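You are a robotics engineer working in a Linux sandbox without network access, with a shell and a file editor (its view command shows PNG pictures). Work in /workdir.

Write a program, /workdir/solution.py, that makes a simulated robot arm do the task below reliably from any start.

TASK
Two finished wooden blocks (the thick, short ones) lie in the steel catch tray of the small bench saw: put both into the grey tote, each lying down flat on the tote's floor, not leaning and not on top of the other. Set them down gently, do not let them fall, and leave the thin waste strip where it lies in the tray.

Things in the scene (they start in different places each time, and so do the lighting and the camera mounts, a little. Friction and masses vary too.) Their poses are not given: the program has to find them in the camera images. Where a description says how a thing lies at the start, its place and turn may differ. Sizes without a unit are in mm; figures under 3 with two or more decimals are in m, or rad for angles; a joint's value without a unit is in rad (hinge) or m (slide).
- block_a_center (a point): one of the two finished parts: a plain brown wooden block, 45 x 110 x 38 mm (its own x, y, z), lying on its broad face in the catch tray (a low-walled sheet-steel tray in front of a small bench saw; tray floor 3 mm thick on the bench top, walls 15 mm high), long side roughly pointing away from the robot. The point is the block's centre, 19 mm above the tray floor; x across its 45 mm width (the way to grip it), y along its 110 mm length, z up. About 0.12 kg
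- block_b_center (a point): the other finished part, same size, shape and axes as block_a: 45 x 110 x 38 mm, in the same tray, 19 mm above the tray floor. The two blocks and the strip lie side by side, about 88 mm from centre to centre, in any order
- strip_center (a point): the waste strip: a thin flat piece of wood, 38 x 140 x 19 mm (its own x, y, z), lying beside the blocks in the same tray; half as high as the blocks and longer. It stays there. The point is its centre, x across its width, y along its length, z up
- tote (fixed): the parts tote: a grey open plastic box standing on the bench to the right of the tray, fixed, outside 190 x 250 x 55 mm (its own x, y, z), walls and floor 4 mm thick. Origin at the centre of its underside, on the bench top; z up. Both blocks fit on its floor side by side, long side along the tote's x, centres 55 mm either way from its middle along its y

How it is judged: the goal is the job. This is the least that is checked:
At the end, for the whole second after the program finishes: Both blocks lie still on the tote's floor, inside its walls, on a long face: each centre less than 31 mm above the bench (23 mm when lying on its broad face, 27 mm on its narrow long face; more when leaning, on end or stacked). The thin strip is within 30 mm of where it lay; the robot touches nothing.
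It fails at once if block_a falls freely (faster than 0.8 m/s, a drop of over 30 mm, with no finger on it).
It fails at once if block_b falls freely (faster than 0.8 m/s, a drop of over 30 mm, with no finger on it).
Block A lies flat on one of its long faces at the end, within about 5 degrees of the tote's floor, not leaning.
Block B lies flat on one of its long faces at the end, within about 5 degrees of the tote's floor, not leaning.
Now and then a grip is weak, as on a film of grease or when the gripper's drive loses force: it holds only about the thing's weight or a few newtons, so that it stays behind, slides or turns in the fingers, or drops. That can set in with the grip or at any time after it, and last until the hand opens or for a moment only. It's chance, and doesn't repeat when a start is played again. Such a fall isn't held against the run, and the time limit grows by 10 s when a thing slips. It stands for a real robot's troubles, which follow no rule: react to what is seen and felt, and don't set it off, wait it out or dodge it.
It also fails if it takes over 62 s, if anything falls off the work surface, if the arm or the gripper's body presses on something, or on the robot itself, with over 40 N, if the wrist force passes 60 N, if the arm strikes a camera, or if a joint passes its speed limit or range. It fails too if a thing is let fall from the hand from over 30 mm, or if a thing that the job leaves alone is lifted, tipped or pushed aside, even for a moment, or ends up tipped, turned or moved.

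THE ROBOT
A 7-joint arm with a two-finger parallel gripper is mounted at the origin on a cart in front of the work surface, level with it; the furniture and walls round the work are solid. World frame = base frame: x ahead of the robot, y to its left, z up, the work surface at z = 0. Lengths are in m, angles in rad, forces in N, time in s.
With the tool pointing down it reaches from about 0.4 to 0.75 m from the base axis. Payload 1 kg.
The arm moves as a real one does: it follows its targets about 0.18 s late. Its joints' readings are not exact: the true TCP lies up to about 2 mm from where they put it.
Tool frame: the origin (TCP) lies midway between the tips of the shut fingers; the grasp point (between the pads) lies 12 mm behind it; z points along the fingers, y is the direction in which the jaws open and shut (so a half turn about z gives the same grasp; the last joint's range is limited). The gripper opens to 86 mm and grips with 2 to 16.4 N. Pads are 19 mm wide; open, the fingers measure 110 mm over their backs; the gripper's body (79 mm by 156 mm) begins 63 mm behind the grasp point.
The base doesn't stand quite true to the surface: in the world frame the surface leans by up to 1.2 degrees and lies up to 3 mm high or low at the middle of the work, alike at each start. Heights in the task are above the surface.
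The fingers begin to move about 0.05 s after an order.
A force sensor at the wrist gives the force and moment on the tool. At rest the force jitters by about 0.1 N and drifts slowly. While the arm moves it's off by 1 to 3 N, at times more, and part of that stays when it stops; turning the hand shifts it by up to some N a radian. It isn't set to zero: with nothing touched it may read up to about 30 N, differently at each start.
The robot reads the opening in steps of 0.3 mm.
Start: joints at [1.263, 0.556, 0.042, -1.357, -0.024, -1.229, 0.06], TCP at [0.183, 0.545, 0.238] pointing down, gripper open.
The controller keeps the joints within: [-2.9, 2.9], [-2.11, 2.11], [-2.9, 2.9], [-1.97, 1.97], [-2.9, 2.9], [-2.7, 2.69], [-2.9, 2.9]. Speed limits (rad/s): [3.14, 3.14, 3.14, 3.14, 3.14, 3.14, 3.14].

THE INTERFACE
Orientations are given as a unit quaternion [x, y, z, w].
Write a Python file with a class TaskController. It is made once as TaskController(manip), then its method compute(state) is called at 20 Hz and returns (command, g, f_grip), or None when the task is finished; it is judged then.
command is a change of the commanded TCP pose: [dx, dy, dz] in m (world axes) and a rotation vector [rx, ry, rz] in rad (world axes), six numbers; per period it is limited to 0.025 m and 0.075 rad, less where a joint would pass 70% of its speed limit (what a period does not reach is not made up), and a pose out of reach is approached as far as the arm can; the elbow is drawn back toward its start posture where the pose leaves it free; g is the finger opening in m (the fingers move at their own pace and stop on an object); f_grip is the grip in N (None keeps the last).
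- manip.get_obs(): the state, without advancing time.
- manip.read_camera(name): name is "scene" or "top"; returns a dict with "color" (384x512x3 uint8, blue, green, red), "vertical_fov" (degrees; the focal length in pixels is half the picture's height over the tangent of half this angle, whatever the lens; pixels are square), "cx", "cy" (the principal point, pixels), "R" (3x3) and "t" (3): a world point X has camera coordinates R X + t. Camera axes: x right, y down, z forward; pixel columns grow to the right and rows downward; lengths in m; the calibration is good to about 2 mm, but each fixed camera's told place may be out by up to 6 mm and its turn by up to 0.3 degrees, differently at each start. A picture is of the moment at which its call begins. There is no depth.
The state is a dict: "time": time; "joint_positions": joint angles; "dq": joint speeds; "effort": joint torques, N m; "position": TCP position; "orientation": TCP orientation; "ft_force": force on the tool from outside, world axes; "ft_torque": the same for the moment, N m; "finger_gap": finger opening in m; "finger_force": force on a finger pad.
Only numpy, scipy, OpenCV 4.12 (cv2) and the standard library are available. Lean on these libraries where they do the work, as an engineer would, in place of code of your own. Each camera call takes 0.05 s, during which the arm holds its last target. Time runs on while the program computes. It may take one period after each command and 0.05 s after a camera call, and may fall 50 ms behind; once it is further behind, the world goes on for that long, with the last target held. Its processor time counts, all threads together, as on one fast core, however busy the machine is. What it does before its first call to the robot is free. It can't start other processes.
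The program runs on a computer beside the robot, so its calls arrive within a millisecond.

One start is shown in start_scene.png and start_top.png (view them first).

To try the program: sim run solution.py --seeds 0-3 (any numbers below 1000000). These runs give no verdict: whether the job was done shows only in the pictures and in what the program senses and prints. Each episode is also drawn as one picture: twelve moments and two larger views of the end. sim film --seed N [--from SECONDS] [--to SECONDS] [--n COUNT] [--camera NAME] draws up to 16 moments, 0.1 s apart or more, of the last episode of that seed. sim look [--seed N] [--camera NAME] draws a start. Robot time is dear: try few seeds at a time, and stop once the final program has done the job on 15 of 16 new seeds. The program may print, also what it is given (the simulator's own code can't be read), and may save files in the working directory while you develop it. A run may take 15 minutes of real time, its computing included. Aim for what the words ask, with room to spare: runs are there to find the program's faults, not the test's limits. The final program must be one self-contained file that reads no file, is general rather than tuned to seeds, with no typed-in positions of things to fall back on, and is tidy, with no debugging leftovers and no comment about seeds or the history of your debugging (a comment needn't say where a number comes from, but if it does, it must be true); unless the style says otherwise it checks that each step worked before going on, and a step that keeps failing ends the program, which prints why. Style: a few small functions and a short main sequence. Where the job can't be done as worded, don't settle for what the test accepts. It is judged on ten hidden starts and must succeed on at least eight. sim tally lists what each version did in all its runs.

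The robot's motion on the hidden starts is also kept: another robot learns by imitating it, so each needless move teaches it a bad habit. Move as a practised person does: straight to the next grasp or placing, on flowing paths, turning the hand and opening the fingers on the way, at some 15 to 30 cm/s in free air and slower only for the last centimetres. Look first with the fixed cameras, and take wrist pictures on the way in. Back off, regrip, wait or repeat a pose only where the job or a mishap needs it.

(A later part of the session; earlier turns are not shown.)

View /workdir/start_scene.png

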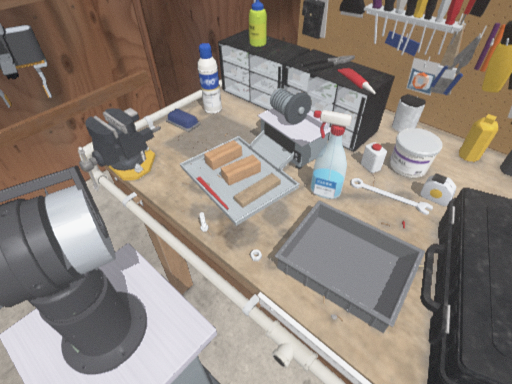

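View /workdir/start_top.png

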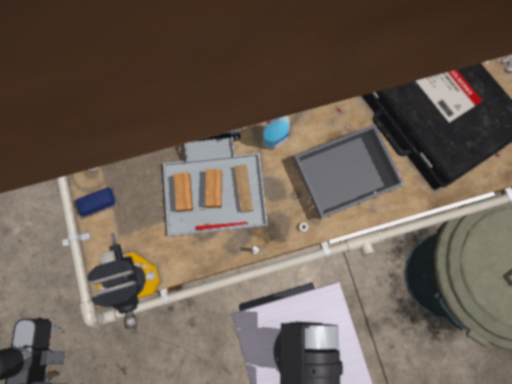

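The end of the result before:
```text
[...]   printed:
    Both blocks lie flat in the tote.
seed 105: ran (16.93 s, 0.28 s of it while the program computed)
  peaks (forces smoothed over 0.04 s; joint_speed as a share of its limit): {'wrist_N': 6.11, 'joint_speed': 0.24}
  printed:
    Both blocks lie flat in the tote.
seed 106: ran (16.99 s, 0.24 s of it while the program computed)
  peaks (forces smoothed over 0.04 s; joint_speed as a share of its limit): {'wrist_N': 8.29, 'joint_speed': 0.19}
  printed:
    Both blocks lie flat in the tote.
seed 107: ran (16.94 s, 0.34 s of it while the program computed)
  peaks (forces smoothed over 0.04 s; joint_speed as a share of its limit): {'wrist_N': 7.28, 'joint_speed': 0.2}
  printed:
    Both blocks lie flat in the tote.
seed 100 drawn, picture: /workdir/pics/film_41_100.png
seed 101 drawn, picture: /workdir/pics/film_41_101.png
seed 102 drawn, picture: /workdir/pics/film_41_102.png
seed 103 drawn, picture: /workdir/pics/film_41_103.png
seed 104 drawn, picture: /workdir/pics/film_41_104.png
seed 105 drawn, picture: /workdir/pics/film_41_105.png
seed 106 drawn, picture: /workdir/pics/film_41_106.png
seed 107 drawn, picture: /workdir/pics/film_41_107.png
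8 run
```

```bash
cd /workdir; sim run solution.py --seeds 108-115 | grep -v drawn; python3 - <<'E'
import cv2,glob,numpy as np
for n,rg in enumerate((range(100,108),range(108,116))):
    T=[]
    for s in rg:
        im=cv2.imread(glob.glob(f'pics/film_*_{s}.png')[0])
        a=cv2.resize(im[:225,:300],(600,450),interpolation=cv2.INTER_CUBIC)[70:430,110:560]; b=im[675:,600:][70:430,110:560]
        t=np.hstack([a,b]); cv2.putText(t,str(s),(5,25),0,.9,(0,255,255),2); T.append(t)
    cv2.imwrite(f'pics/end{n}.png',np.vstack([np.hstack(T[i:i+2]) for i in range(0,8,2)]))
E
```

View /workdir/pics/end0.png

View /workdir/pics/end1.png

```text
seed 108: ran (21.6 s, 0.8 s of it while the program computed)
  peaks (forces smoothed over 0.04 s; joint_speed as a share of its limit): {'wrist_N': 11.24, 'joint_speed': 0.25}
  printed:
    Mishap: the block slipped out of the fingers.
    Both blocks lie flat in the tote.
seed 109: ran (17.87 s, 0.37 s of it while the program computed)
  peaks (forces smoothed over 0.04 s; joint_speed as a share of its limit): {'wrist_N': 8.29, 'joint_speed': 0.21}
  printed:
    Both blocks lie flat in the tote.
seed 110: ran (16.62 s, 0.78 s of it while the program computed)
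  peaks (forces smoothed over 0.04 s; joint_speed as a share of its limit): {'wrist_N': 6.99, 'joint_speed': 0.24}
  printed:
    Both blocks lie flat in the tote.
seed 111: ran (16.7 s, 0.8 s of it while the program computed)
  peaks (forces smoothed over 0.04 s; joint_speed as a share of its limit): {'wrist_N': 6.92, 'joint_speed': 0.24}
  printed:
    Both blocks lie flat in the tote.
seed 112: ran (17.42 s, 0.28 s of it while the program computed)
  peaks (forces smoothed over 0.04 s; joint_speed as a share of its limit): {'wrist_N': 5.72, 'joint_speed': 0.21}
  printed:
    Both blocks lie flat in the tote.
seed 113: ran (17.16 s, 0.31 s of it while the program computed)
  peaks (forces smoothed over 0.04 s; joint_speed as a share of its limit): {'wrist_N': 7.61, 'joint_speed': 0.19}
  printed:
    Both blocks lie flat in the tote.
seed 114: ran (22.13 s, 0.58 s of it while the program computed)
  peaks (forces smoothed over 0.04 s; joint_speed as a share of its limit): {'wrist_N': 5.63, 'joint_speed': 0.25}
  printed:
    Mishap: the block slipped out of the fingers.
    Both blocks lie flat in the tote.
seed 115: ran (16.57 s, 0.33 s of it while the program computed)
  peaks (forces smoothed over 0.04 s; joint_speed as a share of its limit): {'wrist_N': 4.99, 'joint_speed': 0.2}
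  printed:
    Both blocks lie flat in the tote.
8 run
```

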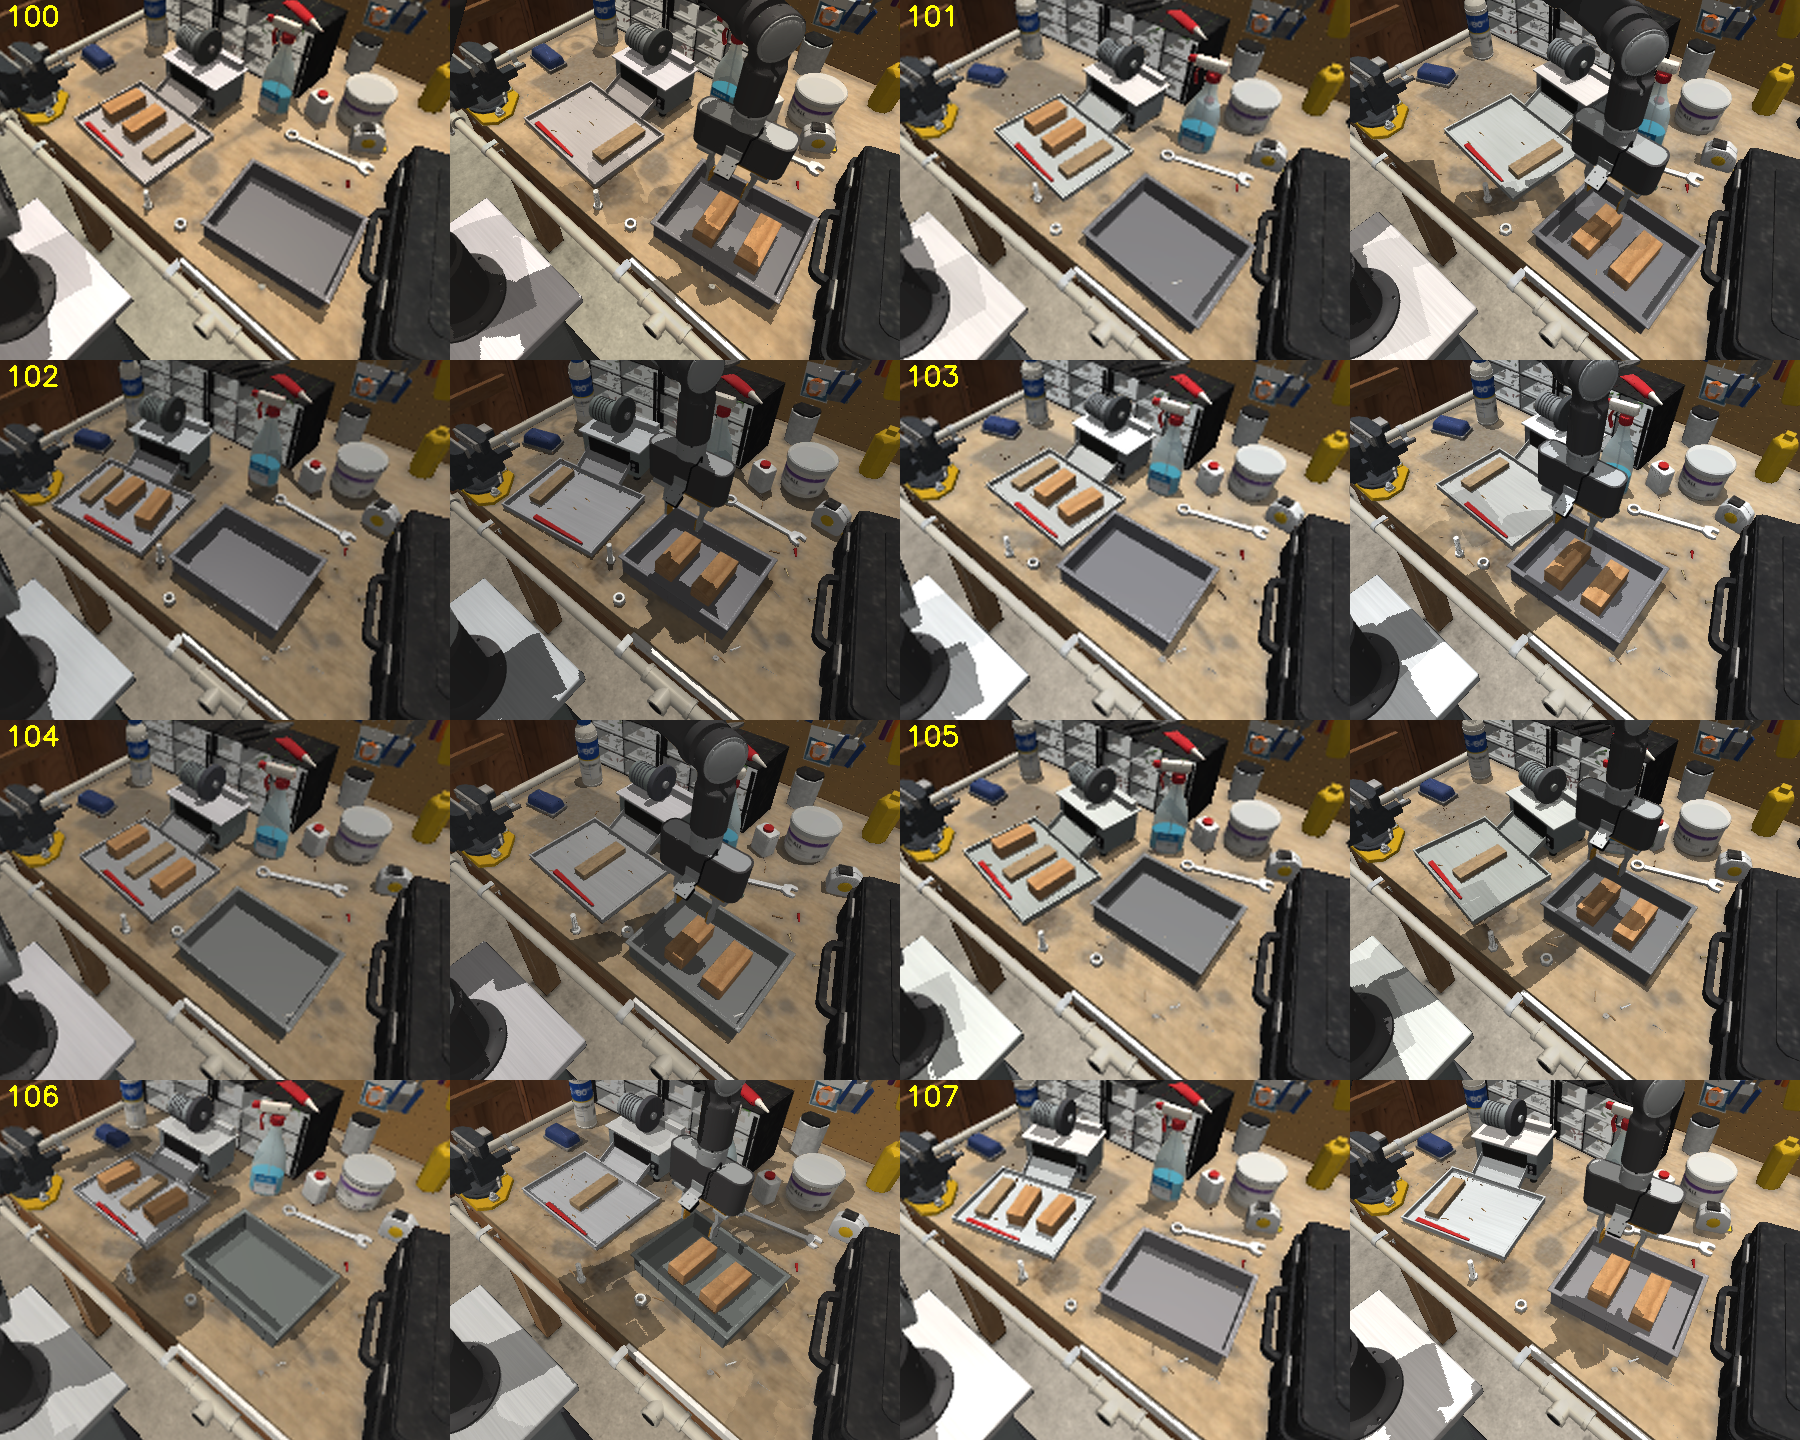

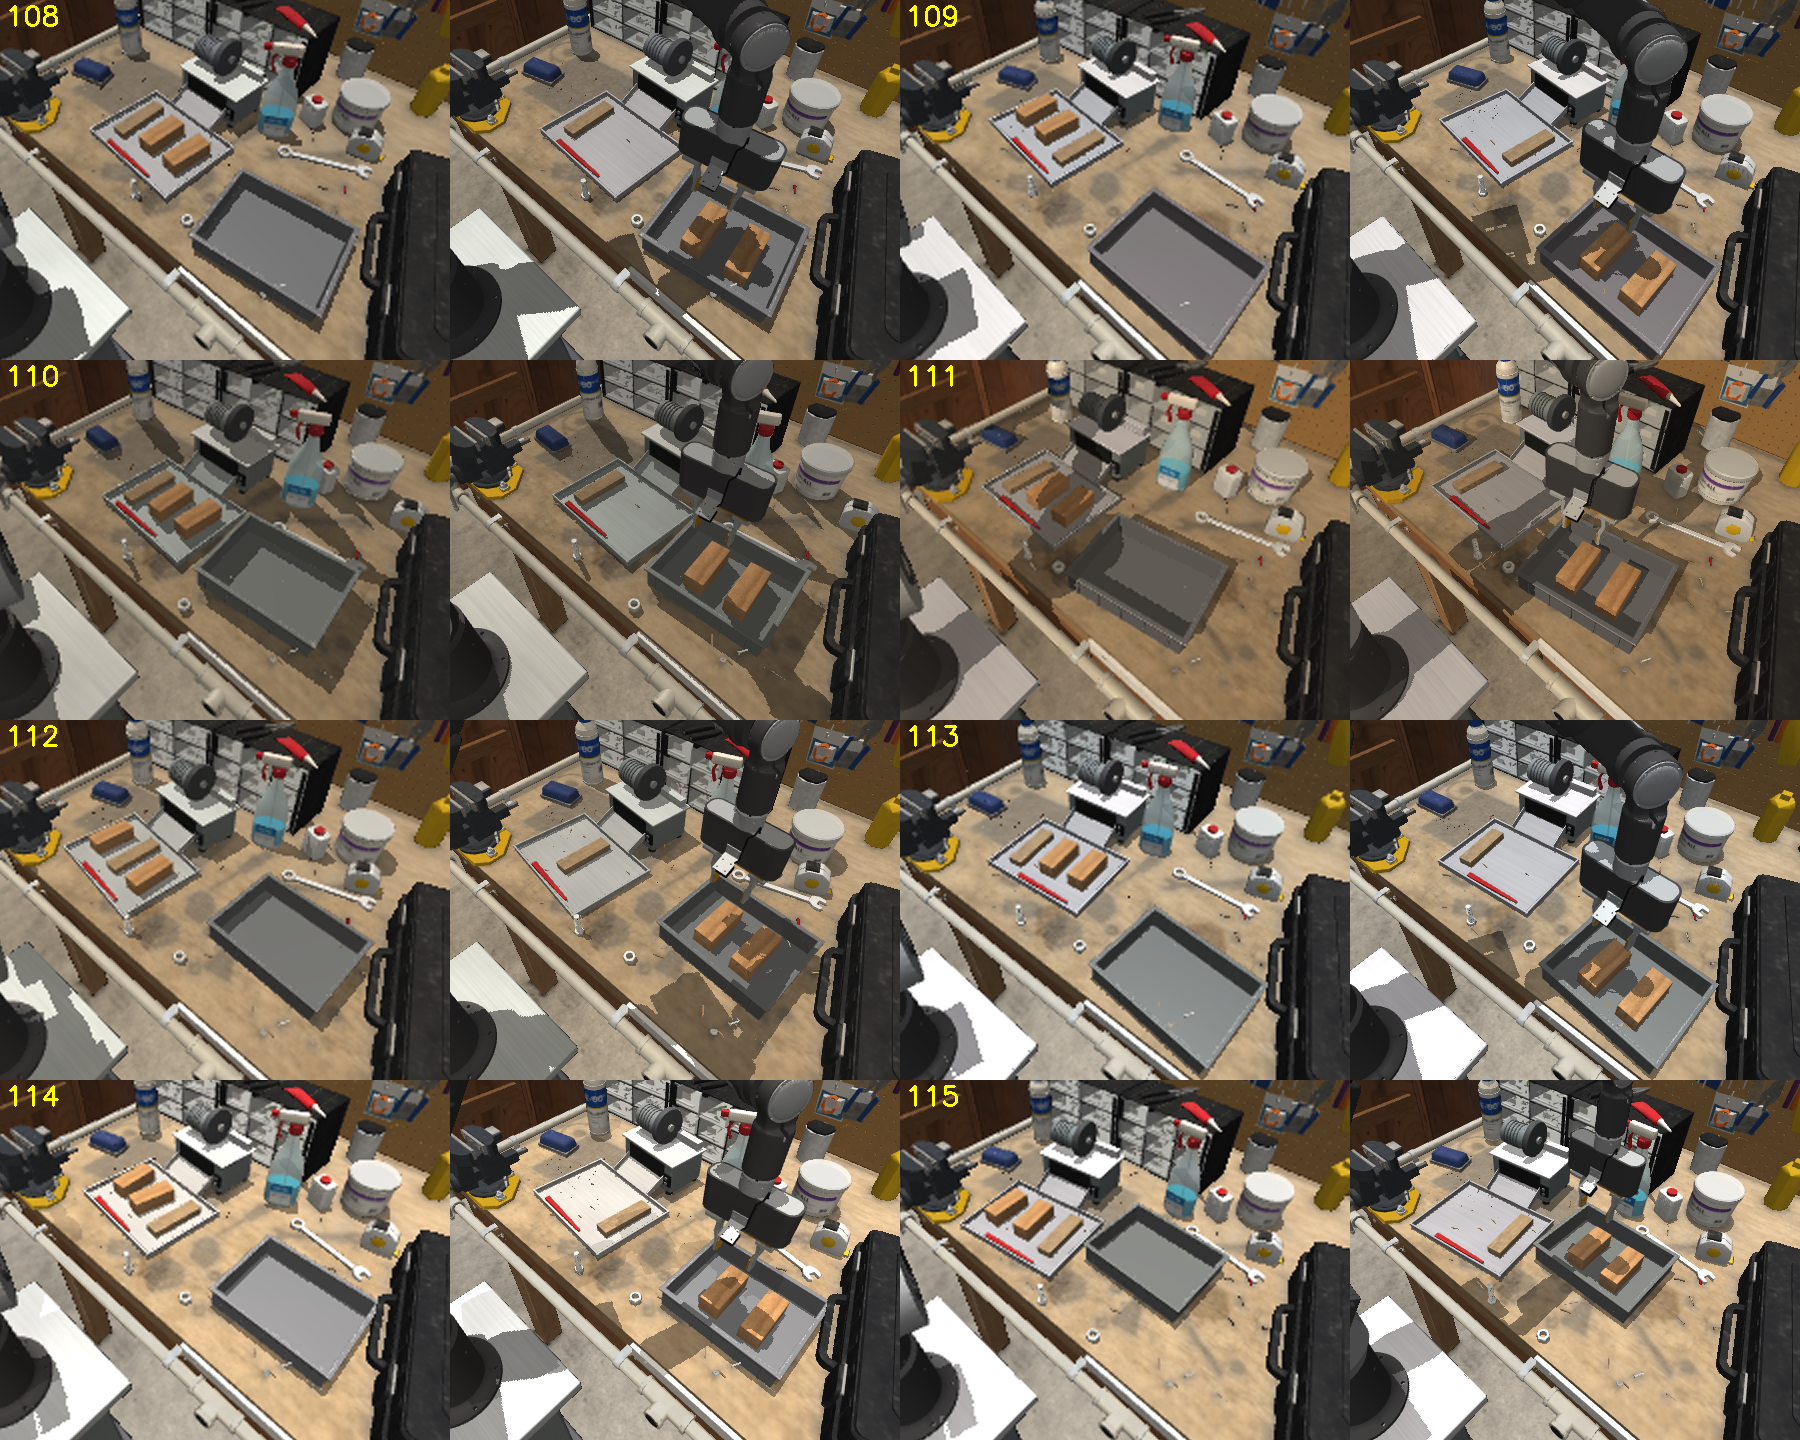

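View /workdir/pics/film_49_108.png

```bash
cd /workdir; ls pics/film_*_108.png pics/film_*_114.png; python3 - <<'E'
import cv2,glob,numpy as np
cv2.imwrite('pics/z.png',np.vstack([cv2.resize(cv2.imread(glob.glob(f'pics/film_*_{s}.png')[0])[:675],None,fx=1.5,fy=1.5) for s in(108,114)]))
E
sim tally; rm -rf dev*.py inj*.py probe.py p1_vision.py p2_probe.py grab.py chk.py tv.py t map.txt __pycache__; grep -nE "open\(|pickle|seed" solution.py
```

View /workdir/pics/z.png

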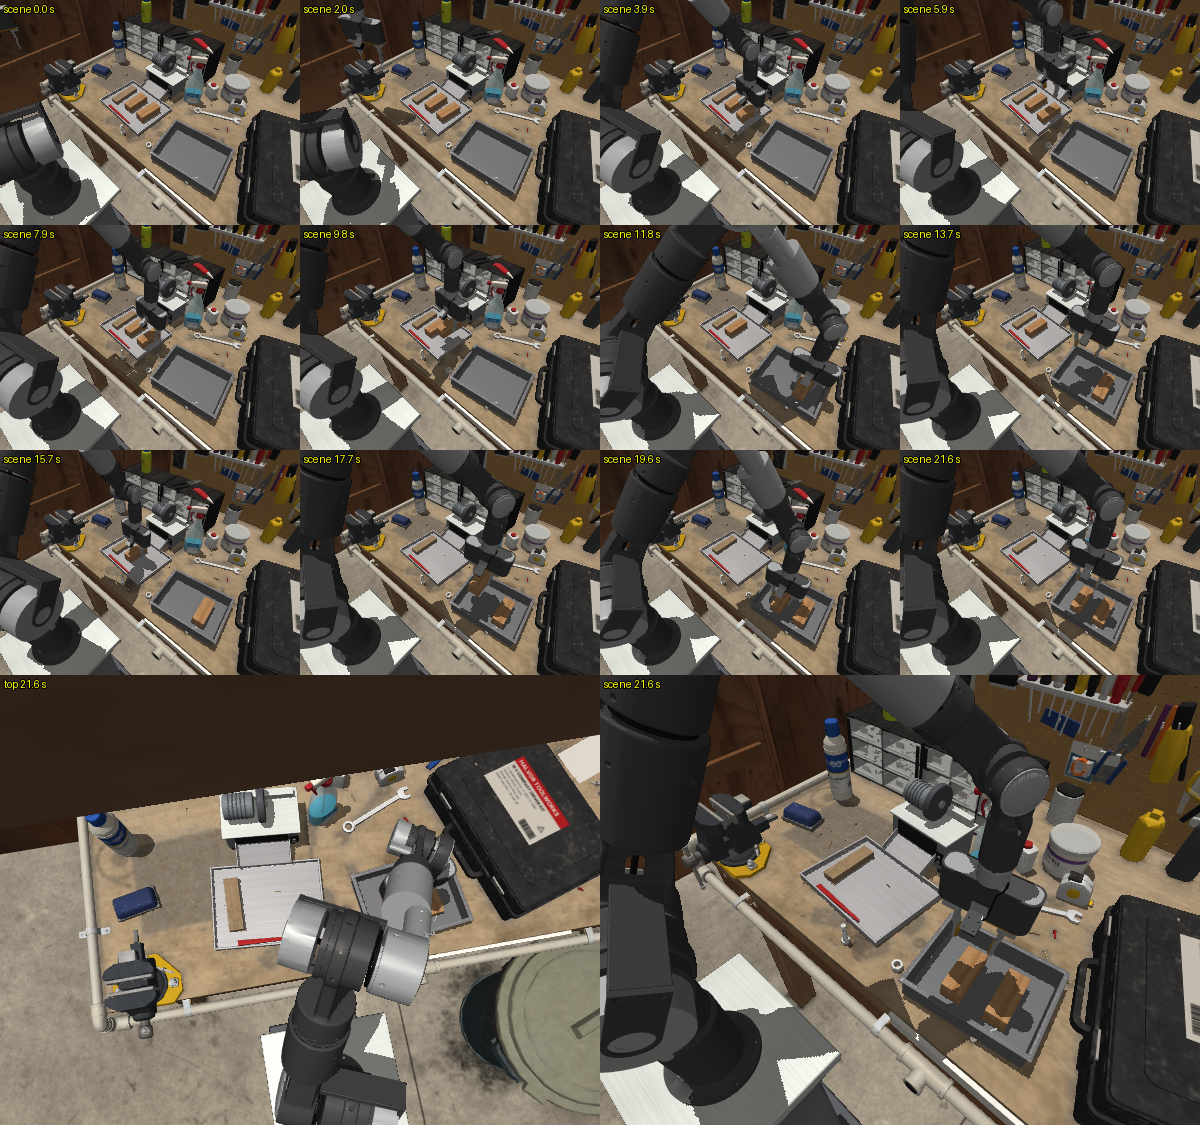

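```text
pics/film_49_108.png
pics/film_49_114.png
versions 1-2: 12 runs
version 3, probe.py: 1 runs, on seeds 0; peak wrist force 36 N, highest fall 0 mm, largest shift of a thing to be left alone 4 mm
version 4, dev.py: 10 runs, on seeds 10-11,20-27; peak wrist force 10 N, highest fall 0 mm, largest shift of a thing to be left alone 4 mm
version 5, dev0.py: 1 runs, on seeds 11; peak wrist force 5 N, highest fall 70 mm, largest shift of a thing to be left alone 4 mm
version 6, dev1.py: 1 runs, on seeds 5; peak wrist force 6 N, highest fall 73 mm, largest shift of a thing to be left alone 4 mm
version 7, dev2.py: 1 runs, on seeds 8; peak wrist force 4 N, highest fall 38 mm, largest shift of a thing to be left alone 4 mm
version 8, dev0.py: 2 runs, on seeds 6-7; peak wrist force 6 N, highest fall 40 mm, largest shift of a thing to be left alone 4 mm
version 9, dev0.py: 1 runs, on seeds 2; peak wrist force 8 N, highest fall 0 mm, largest shift of a thing to be left alone 4 mm
version 10, dev1.py: 1 runs, on seeds 4; peak wrist force 50 N, highest fall 12 mm, largest shift of a thing to be left alone 4 mm
version 11, dev1.py: 1 runs, on seeds 4; peak wrist force 0 N, highest fall 0 mm, largest shift of a thing to be left alone 8 mm
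version 12, dev1.py: 1 runs, on seeds 4; peak wrist force 11 N, highest fall 0 mm, largest shift of a thing to be left alone 4 mm
version 13, probe.py: 1 runs, on seeds 1; peak wrist force 1 N, highest fall 0 mm, largest shift of a thing to be left alone 4 mm
version 14, solution.py as it stands: 16 runs, on seeds 100-115; peak wrist force 11 N, highest fall 0 mm, largest shift of a thing to be left alone 4 mm
```

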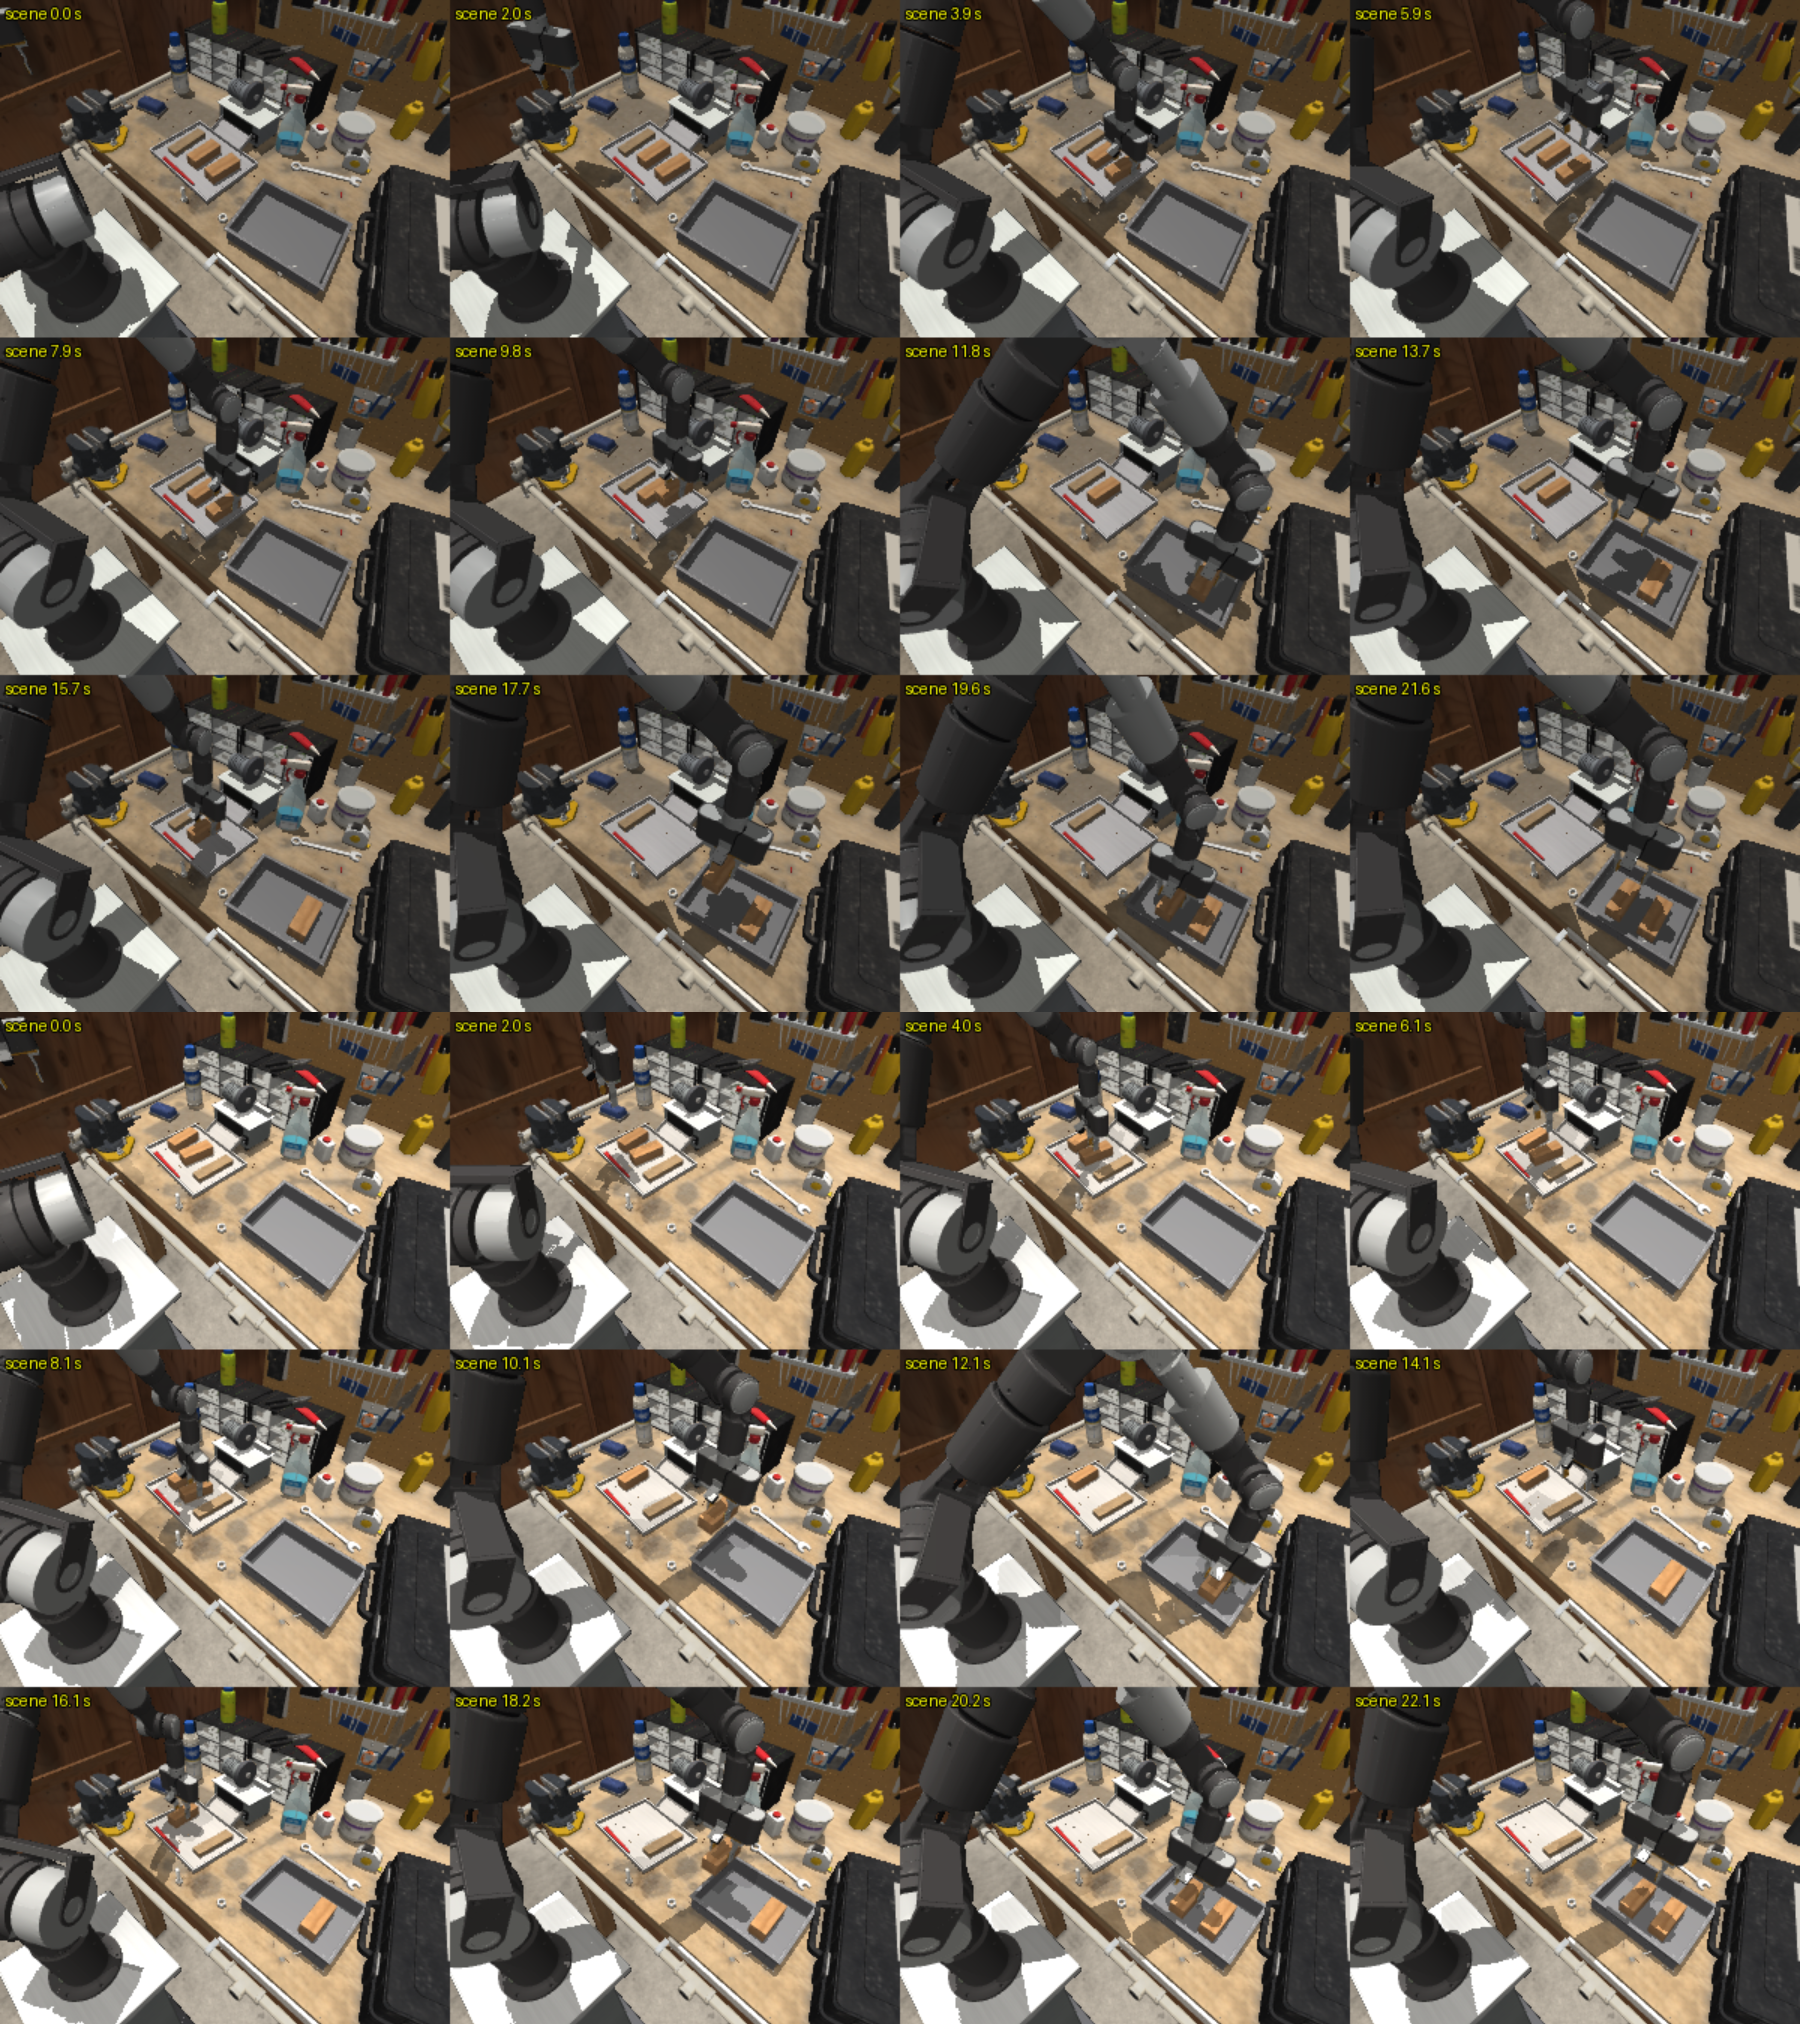

